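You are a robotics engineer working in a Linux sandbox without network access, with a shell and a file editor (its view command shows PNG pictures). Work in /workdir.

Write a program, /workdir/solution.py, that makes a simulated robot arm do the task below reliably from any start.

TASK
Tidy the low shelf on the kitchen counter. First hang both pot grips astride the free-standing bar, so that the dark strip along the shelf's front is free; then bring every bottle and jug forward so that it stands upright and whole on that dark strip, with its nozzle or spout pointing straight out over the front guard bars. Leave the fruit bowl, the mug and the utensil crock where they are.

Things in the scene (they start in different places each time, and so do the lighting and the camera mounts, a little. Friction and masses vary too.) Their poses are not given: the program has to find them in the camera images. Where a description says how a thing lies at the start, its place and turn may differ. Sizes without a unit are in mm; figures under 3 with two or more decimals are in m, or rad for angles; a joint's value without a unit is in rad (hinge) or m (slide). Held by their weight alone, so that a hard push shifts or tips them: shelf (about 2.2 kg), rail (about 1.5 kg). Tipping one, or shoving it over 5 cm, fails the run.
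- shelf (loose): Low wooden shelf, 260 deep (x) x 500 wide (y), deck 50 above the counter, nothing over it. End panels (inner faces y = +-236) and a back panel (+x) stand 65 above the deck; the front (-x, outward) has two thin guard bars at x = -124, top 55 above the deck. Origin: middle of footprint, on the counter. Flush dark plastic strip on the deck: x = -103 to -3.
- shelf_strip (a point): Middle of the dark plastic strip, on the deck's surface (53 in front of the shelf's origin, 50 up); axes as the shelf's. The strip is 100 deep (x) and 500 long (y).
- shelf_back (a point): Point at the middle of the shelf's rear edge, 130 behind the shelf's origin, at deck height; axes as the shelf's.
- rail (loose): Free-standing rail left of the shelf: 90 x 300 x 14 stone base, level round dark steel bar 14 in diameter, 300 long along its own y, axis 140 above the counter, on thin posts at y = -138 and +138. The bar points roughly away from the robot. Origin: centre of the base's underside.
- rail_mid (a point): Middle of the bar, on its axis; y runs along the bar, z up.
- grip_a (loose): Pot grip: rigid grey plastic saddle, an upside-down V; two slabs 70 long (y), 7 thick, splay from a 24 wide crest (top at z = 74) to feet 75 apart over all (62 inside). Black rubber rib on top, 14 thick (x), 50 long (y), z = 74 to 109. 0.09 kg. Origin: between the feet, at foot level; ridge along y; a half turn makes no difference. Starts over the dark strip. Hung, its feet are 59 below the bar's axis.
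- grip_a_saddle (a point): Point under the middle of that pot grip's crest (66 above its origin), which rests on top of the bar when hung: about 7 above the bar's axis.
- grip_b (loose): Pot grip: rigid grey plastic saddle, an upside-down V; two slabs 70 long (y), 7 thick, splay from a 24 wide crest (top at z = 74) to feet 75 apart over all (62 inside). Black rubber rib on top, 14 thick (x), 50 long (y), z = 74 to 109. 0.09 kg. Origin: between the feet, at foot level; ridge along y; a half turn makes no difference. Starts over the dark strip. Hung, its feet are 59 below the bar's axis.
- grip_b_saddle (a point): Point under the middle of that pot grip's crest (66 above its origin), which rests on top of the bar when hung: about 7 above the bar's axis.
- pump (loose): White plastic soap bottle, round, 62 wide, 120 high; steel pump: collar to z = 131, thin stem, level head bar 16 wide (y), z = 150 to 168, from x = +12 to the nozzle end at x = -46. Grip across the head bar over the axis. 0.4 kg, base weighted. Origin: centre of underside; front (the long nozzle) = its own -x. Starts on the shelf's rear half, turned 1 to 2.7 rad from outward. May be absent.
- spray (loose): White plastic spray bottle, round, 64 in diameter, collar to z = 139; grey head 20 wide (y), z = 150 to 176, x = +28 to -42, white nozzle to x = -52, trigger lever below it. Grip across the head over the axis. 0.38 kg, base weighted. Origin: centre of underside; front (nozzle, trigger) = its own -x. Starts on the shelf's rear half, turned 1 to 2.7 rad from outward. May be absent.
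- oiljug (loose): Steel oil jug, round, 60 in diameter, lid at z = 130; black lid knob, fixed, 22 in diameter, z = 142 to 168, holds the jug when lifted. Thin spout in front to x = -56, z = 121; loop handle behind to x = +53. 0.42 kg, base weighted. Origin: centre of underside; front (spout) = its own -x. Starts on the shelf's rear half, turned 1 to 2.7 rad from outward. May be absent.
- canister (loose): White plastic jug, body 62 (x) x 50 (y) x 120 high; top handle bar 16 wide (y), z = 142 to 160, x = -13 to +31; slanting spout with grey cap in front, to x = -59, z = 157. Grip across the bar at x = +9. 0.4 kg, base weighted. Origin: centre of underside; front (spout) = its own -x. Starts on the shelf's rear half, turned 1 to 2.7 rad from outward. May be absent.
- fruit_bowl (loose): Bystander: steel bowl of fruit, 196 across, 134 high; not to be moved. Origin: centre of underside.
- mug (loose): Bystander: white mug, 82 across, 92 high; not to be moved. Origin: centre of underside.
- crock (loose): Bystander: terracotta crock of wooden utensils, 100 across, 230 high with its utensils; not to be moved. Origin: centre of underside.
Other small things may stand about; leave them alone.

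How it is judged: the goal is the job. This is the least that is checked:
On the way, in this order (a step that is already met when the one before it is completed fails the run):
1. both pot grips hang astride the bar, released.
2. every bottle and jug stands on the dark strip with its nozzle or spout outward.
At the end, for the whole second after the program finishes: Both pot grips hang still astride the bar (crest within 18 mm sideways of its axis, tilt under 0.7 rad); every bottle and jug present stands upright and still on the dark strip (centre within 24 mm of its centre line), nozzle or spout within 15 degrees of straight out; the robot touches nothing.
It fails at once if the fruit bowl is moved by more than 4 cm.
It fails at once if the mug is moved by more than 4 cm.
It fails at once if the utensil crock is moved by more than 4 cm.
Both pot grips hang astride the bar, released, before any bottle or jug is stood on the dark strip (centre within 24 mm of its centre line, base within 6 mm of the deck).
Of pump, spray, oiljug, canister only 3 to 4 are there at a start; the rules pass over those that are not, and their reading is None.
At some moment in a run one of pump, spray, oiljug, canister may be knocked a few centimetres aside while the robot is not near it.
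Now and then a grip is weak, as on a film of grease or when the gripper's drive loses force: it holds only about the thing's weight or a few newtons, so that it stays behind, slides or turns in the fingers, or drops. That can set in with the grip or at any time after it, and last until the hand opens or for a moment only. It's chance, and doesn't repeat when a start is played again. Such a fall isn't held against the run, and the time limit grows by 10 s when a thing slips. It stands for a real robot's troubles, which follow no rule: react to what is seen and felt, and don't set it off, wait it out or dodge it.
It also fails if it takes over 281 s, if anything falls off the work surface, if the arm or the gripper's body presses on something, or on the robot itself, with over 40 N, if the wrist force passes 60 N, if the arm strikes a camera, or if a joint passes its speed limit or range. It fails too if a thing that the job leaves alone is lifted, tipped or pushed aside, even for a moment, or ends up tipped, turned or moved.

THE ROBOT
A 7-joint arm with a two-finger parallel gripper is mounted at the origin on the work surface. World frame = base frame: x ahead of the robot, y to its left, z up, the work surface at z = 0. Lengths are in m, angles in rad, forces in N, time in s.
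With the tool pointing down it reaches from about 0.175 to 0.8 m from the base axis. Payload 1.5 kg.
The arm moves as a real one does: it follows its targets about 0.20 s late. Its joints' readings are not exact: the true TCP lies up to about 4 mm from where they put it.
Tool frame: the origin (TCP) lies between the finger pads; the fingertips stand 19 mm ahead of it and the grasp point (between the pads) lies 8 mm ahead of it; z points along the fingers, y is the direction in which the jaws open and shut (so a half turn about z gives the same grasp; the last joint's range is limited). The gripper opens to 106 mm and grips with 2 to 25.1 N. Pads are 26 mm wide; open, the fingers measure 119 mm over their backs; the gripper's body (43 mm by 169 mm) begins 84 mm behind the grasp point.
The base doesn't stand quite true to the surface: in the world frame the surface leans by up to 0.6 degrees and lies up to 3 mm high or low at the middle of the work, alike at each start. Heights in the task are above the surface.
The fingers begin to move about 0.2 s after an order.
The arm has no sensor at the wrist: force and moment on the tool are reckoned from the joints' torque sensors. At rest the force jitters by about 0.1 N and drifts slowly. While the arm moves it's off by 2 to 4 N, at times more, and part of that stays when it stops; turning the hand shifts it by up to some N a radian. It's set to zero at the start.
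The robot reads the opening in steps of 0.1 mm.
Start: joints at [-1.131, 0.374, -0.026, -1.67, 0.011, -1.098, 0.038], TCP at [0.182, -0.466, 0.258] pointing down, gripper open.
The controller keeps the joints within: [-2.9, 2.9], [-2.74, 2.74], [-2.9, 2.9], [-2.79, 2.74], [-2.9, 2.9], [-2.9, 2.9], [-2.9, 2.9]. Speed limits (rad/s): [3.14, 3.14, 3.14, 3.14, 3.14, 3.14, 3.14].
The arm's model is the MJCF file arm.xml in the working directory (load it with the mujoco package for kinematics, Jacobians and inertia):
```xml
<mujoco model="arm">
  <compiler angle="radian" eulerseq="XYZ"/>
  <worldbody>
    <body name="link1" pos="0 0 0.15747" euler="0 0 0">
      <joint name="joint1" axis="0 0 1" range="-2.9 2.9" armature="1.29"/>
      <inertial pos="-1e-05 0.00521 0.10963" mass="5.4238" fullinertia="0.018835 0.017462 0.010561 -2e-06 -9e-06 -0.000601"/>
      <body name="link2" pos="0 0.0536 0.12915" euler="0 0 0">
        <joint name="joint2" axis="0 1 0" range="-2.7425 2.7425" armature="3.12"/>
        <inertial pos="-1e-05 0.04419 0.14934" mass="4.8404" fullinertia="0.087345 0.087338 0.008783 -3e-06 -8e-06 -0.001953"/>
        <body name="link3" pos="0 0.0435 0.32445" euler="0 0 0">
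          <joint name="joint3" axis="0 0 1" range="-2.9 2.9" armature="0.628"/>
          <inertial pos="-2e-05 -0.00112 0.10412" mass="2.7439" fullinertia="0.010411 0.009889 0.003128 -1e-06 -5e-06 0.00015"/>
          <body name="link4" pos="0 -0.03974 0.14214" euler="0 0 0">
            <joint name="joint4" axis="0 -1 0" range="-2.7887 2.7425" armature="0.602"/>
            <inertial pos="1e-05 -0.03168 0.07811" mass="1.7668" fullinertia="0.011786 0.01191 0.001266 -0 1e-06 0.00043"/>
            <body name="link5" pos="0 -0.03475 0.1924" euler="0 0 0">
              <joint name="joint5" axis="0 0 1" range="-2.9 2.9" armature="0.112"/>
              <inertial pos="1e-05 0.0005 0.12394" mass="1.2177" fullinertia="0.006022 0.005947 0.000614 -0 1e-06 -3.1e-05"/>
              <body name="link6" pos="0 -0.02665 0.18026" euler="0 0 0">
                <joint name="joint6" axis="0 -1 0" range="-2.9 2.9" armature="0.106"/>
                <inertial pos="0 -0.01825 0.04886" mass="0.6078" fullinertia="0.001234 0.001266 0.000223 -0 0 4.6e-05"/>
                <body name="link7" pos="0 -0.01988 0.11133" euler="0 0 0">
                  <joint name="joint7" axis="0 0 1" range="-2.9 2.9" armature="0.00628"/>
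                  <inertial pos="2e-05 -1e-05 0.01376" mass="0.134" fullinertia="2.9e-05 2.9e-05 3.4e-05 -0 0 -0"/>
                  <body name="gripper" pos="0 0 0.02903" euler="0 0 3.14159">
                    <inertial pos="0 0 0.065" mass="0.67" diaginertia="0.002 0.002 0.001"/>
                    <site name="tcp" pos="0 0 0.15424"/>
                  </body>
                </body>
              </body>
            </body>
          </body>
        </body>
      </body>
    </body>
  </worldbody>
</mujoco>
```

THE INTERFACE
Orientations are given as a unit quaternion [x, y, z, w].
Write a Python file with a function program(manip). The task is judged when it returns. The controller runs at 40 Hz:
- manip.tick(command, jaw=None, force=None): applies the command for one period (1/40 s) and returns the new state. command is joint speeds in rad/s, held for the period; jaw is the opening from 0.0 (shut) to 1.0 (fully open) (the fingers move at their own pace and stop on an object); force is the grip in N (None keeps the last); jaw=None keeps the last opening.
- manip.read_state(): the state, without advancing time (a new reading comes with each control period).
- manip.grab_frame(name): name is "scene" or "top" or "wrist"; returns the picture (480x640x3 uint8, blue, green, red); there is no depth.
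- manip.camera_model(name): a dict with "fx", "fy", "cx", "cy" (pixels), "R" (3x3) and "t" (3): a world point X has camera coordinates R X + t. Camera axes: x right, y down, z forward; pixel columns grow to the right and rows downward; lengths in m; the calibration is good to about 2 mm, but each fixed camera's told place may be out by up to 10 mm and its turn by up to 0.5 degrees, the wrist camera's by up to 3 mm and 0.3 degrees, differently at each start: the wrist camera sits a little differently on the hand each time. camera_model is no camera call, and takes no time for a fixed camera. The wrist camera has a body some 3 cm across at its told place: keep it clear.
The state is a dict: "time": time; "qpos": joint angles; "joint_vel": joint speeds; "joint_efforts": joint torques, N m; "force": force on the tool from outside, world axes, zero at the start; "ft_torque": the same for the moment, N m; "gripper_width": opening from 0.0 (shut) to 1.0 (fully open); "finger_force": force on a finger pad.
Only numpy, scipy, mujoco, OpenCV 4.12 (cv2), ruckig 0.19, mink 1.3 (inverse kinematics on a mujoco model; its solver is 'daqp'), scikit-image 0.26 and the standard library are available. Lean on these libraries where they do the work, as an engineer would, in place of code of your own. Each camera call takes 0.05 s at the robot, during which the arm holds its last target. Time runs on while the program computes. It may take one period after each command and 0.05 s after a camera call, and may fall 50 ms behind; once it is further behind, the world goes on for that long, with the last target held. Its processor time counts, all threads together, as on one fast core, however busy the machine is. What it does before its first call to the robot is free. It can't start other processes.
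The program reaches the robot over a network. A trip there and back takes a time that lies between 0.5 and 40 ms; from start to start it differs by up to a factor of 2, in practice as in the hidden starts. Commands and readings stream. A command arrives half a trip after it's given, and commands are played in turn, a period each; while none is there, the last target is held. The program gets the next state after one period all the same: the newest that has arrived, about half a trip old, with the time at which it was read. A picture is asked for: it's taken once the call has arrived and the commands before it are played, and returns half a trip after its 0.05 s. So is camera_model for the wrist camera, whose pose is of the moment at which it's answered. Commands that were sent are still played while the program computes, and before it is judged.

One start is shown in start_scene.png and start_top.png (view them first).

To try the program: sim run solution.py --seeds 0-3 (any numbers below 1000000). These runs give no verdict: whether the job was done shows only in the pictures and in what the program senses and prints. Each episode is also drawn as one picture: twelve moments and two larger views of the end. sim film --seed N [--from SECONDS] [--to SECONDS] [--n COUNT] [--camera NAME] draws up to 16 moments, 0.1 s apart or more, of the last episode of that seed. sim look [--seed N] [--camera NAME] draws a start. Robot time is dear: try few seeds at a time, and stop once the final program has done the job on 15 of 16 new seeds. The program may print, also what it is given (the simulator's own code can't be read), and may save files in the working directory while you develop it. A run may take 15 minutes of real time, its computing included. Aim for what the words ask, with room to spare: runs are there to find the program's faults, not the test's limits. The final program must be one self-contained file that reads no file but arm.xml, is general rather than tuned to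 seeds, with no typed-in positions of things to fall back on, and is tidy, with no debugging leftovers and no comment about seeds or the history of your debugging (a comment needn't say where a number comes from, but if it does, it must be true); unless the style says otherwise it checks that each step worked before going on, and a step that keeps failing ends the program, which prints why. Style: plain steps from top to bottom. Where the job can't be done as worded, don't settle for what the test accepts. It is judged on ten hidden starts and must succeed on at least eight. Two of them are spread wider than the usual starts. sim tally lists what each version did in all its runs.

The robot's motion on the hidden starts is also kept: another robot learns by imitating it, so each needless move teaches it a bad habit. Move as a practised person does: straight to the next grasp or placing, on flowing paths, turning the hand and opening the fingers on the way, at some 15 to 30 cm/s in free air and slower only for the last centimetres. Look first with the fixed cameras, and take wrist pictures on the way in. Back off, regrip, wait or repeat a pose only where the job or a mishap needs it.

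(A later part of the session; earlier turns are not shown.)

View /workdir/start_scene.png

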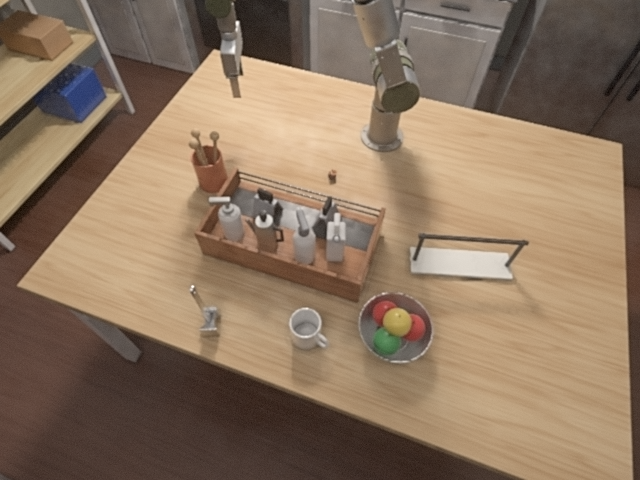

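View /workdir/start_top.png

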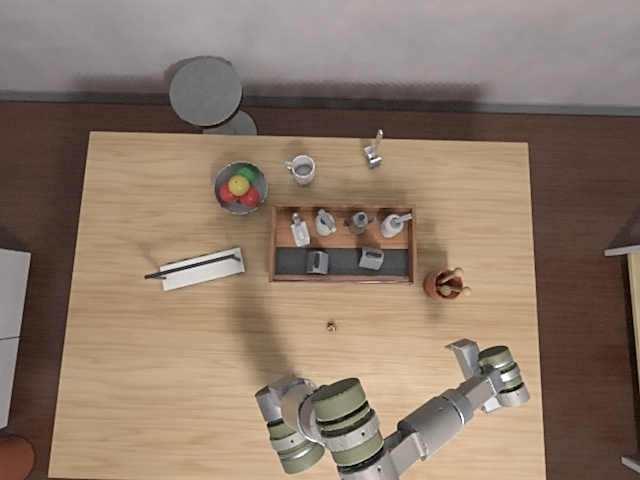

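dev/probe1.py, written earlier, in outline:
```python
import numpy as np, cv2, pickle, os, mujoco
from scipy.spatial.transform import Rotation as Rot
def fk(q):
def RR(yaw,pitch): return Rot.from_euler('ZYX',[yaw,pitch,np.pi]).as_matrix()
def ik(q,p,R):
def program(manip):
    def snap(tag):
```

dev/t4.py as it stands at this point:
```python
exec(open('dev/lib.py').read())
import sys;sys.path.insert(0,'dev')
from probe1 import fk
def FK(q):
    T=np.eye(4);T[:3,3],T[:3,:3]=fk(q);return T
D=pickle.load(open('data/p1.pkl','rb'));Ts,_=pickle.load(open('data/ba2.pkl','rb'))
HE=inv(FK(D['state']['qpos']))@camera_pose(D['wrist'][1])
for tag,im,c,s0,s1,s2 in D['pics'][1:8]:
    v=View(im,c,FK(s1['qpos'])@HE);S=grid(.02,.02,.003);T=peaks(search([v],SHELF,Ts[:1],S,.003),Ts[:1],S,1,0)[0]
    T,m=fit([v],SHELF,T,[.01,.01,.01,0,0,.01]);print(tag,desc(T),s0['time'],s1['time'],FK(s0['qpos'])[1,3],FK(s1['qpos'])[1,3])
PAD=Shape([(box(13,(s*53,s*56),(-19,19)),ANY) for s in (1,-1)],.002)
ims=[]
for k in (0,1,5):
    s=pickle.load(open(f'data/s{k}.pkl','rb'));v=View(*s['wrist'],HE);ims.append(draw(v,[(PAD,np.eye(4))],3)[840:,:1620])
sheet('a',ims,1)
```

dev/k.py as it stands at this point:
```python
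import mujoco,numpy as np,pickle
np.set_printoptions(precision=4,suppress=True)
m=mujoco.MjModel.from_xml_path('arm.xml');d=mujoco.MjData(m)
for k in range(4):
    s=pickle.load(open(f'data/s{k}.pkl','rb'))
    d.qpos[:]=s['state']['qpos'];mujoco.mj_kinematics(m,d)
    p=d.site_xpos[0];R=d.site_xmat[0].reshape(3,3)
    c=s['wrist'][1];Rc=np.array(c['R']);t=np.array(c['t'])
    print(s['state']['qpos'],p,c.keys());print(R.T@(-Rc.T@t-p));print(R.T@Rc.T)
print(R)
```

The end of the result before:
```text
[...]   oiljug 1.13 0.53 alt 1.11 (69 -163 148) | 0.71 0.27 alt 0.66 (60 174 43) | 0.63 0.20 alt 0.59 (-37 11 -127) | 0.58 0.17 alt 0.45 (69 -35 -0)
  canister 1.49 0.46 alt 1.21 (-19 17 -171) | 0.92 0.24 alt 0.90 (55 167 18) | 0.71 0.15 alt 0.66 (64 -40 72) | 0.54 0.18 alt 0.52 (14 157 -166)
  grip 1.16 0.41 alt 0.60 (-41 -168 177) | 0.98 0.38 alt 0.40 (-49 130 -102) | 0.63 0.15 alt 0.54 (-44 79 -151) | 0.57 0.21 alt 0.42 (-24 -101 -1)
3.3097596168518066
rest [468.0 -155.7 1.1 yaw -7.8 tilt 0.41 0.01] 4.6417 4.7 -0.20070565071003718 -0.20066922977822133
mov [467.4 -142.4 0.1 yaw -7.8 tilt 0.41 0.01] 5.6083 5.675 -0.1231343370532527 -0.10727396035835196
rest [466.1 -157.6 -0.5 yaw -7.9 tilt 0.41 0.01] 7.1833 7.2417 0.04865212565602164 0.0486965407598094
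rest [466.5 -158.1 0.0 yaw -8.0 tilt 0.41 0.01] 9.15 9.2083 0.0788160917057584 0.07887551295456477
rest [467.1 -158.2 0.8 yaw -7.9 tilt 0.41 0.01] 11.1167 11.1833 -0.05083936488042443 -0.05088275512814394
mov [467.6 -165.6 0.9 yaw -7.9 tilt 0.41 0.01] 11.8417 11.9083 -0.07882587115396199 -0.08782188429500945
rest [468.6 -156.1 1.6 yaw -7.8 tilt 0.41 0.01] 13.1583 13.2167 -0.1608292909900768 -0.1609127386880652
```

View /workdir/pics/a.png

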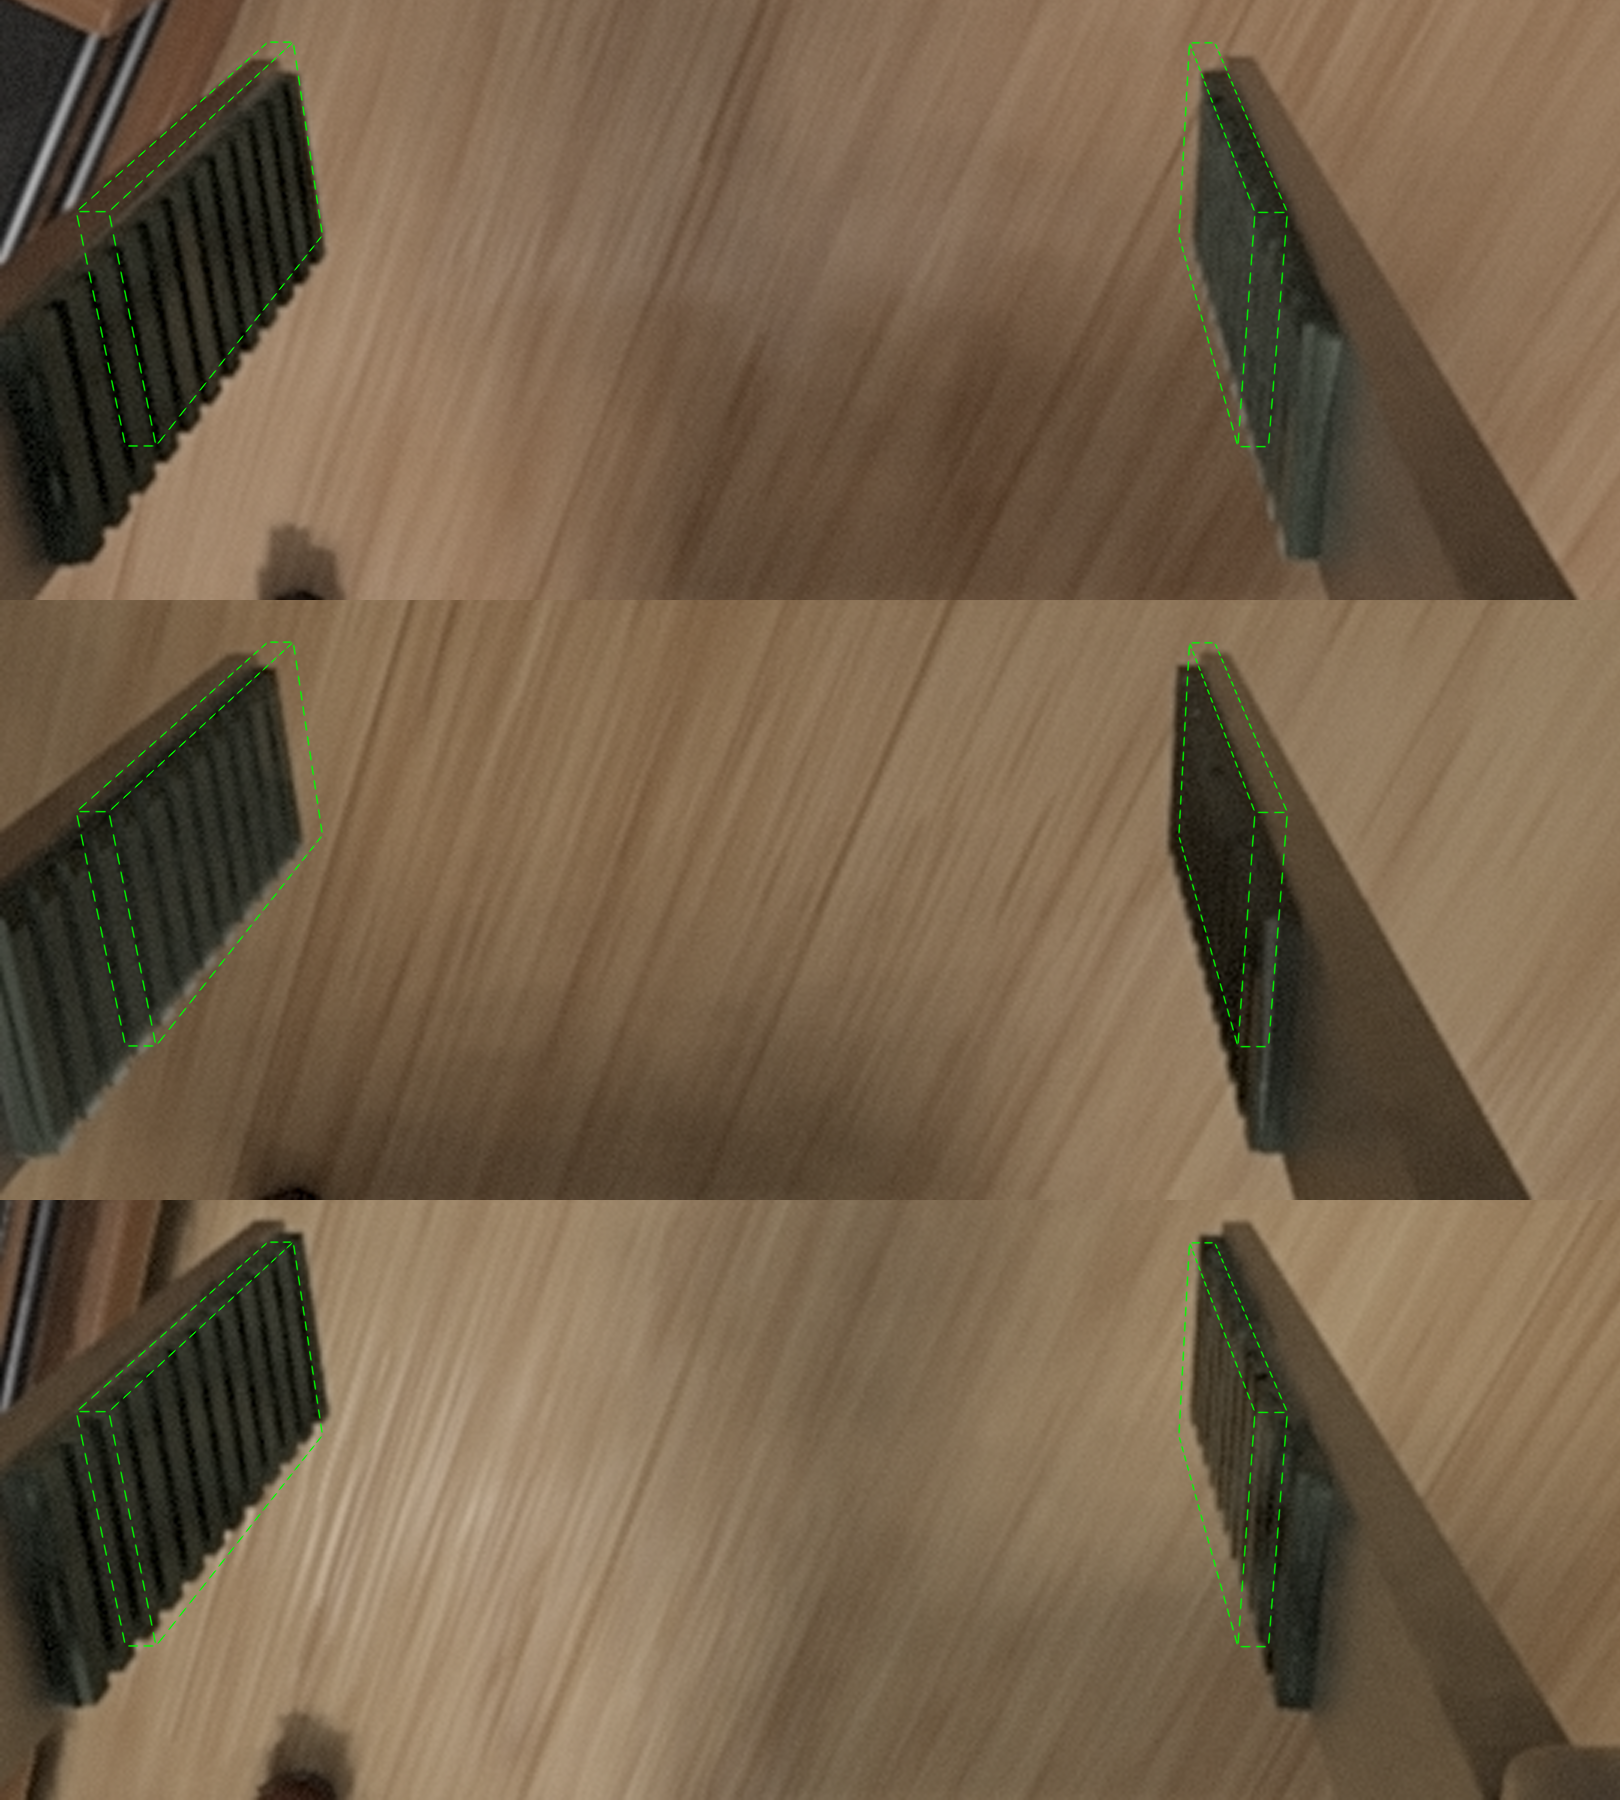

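```bash
cd /workdir; cat > dev/t5.py <<'E'
exec(open('dev/lib.py').read())
import sys;sys.path.insert(0,'dev')
from probe1 import fk
def FK(q):
    T=np.eye(4);T[:3,3],T[:3,:3]=fk(q);return T
SS=[pickle.load(open(f'data/s{k}.pkl','rb')) for k in range(12)]
HE=inv(FK(SS[0]['state']['qpos']))@camera_pose(SS[0]['wrist'][1])
V=[View(*s['wrist'],HE) for s in SS]
p=dict(px=12,py=56,pz=-36,fx=13,fi=55,fo=58.5,fb=68,fxb=13)
def mk(p):
    g=lambda s:[(box(p['px'],(s*53,s*p['py']),(p['pz'],19)),GREY),(np.r_[box(p['fx'],(s*p['fi'],s*p['fo']),(19,)),box(p['fxb'],(s*p['fi'],s*p['fb']),(-60,))],ANY)]
    return Shape(g(1)+g(-1),.002)
S=grid(.005,.005,.0007)
for it in range(5):
    sh=mk(p);Ts=[];P=[pose(z=z) for z in (-.002,0,.002)]
    for v in V:
        T=peaks(search([v],sh,P,S,.001),P,S,1,0)[0];T,m=fit([v],sh,T,[.003]*3+[0,0,.003],(),(4,3,2));Ts.append(T)
        if it==4:print(desc(T),m)
    def f(p):
        s=mk(p);a=b=0
        for v,T in zip(V,Ts):
            _,px,n,l=outline(v,s,T);e,st=nearest_edges(v,px,n,8);a+=l@(st/(1+(e/(4 if it<2 else 1.5))**2));b+=l.sum()
        return a/b
    best=f(p)
    for k in p:
      for d in (3,-3,1,-1,.3,-.3):
        q=dict(p);q[k]=round(q[k]+d,1)
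        try:x=f(q)
        except Exception: continue
        if x>best+1e-3:best,p=x,q
    print(p,best,np.mean([T[:3,3] for T in Ts],0)*1000)
sheet('a',[draw(V[k],[(mk(p),Ts[k])],2)[560:,:1100] for k in (0,5)],1)
E
python dev/t5.py
```

View /workdir/pics/a.png

```text
{'px': 12.7, 'py': 55.7, 'pz': -31.7, 'fx': 12.7, 'fi': 55.3, 'fo': 57.2, 'fb': 63.7, 'fxb': 12.3} 0.6292412819718803 [-0.4238  0.695  -1.9363]
{'px': 12.4, 'py': 55.4, 'pz': -32.0, 'fx': 12.7, 'fi': 55.3, 'fo': 57.9, 'fb': 62.7, 'fxb': 12.3} 0.6720534379064417 [ 0.3468  0.5048 -1.3806]
{'px': 12.4, 'py': 55.4, 'pz': -32.0, 'fx': 12.7, 'fi': 55.3, 'fo': 58.2, 'fb': 62.7, 'fxb': 12.0} 0.5292823302228513 [ 0.3823  0.5865 -1.2182]
{'px': 12.4, 'py': 55.4, 'pz': -32.0, 'fx': 12.7, 'fi': 55.3, 'fo': 58.5, 'fb': 62.7, 'fxb': 12.0} 0.5375871856753455 [ 0.4186  0.612  -1.2127]
[-0.8 1.8 -1.5 yaw -0.1 tilt -0.00 -0.00] 0.4533946812938681
[-0.2 -1.4 -1.8 yaw -0.1 tilt -0.00 -0.00] 0.5476084215496768
[-1.3 1.0 -1.1 yaw -0.1 tilt 0.00 -0.00] 0.521098836773243
[1.1 0.8 -1.8 yaw -0.2 tilt -0.00 -0.00] 0.49941220168871236
[1.3 0.7 0.7 yaw -0.2 tilt -0.00 -0.00] 0.46931958886655517
[3.1 1.3 -0.2 yaw 0.0 tilt -0.00 -0.00] 0.46144634569673615
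[0.8 1.7 -2.5 yaw 0.2 tilt -0.00 -0.00] 0.5150952800153976
[0.6 -0.0 -1.6 yaw -0.1 tilt 0.00 -0.00] 0.5809150912449059
[0.2 -0.4 -2.0 yaw 0.1 tilt 0.00 0.00] 0.5492399381483305
[1.0 1.8 -2.3 yaw -0.0 tilt 0.00 -0.00] 0.5215767435932029
[-1.6 1.5 -0.3 yaw 0.0 tilt 0.00 0.00] 0.5118002786420175
[-0.5 -1.4 0.1 yaw -0.1 tilt -0.00 -0.00] 0.5178616669505607
{'px': 12.4, 'py': 55.4, 'pz': -32.0, 'fx': 12.7, 'fi': 55.3, 'fo': 58.5, 'fb': 62.7, 'fxb': 12.0} 0.5430736407400117 [ 0.3129  0.6123 -1.1947]
```

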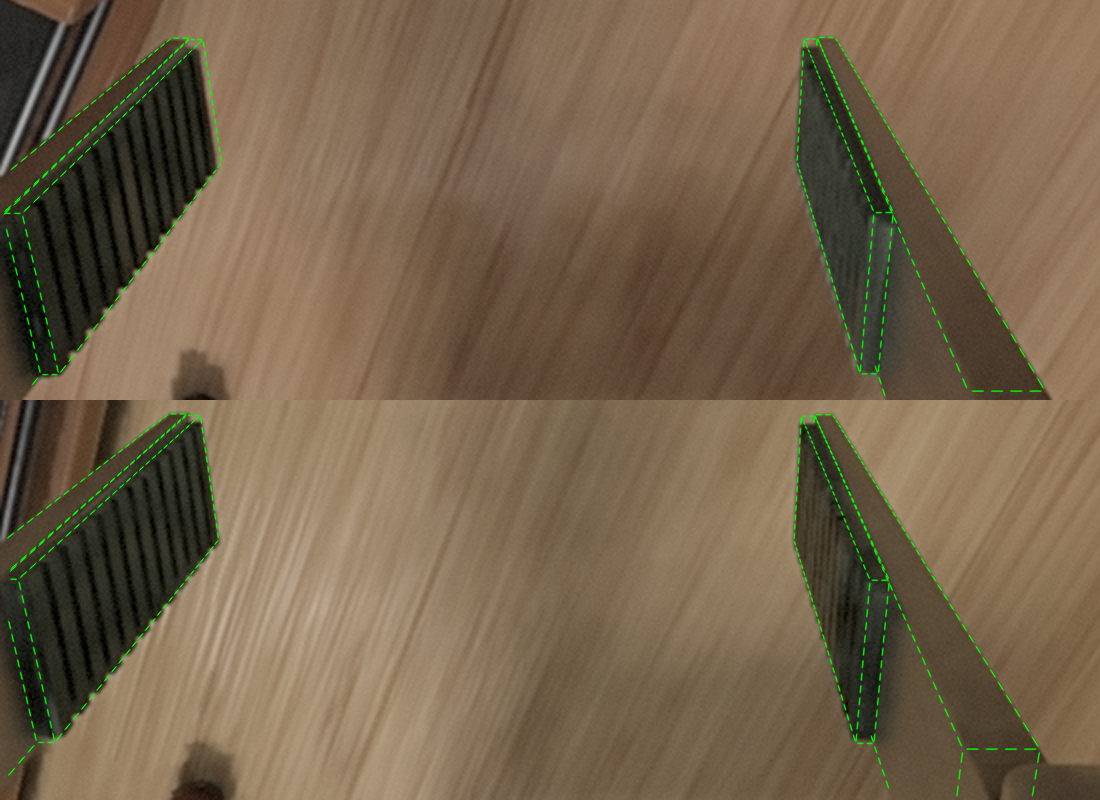

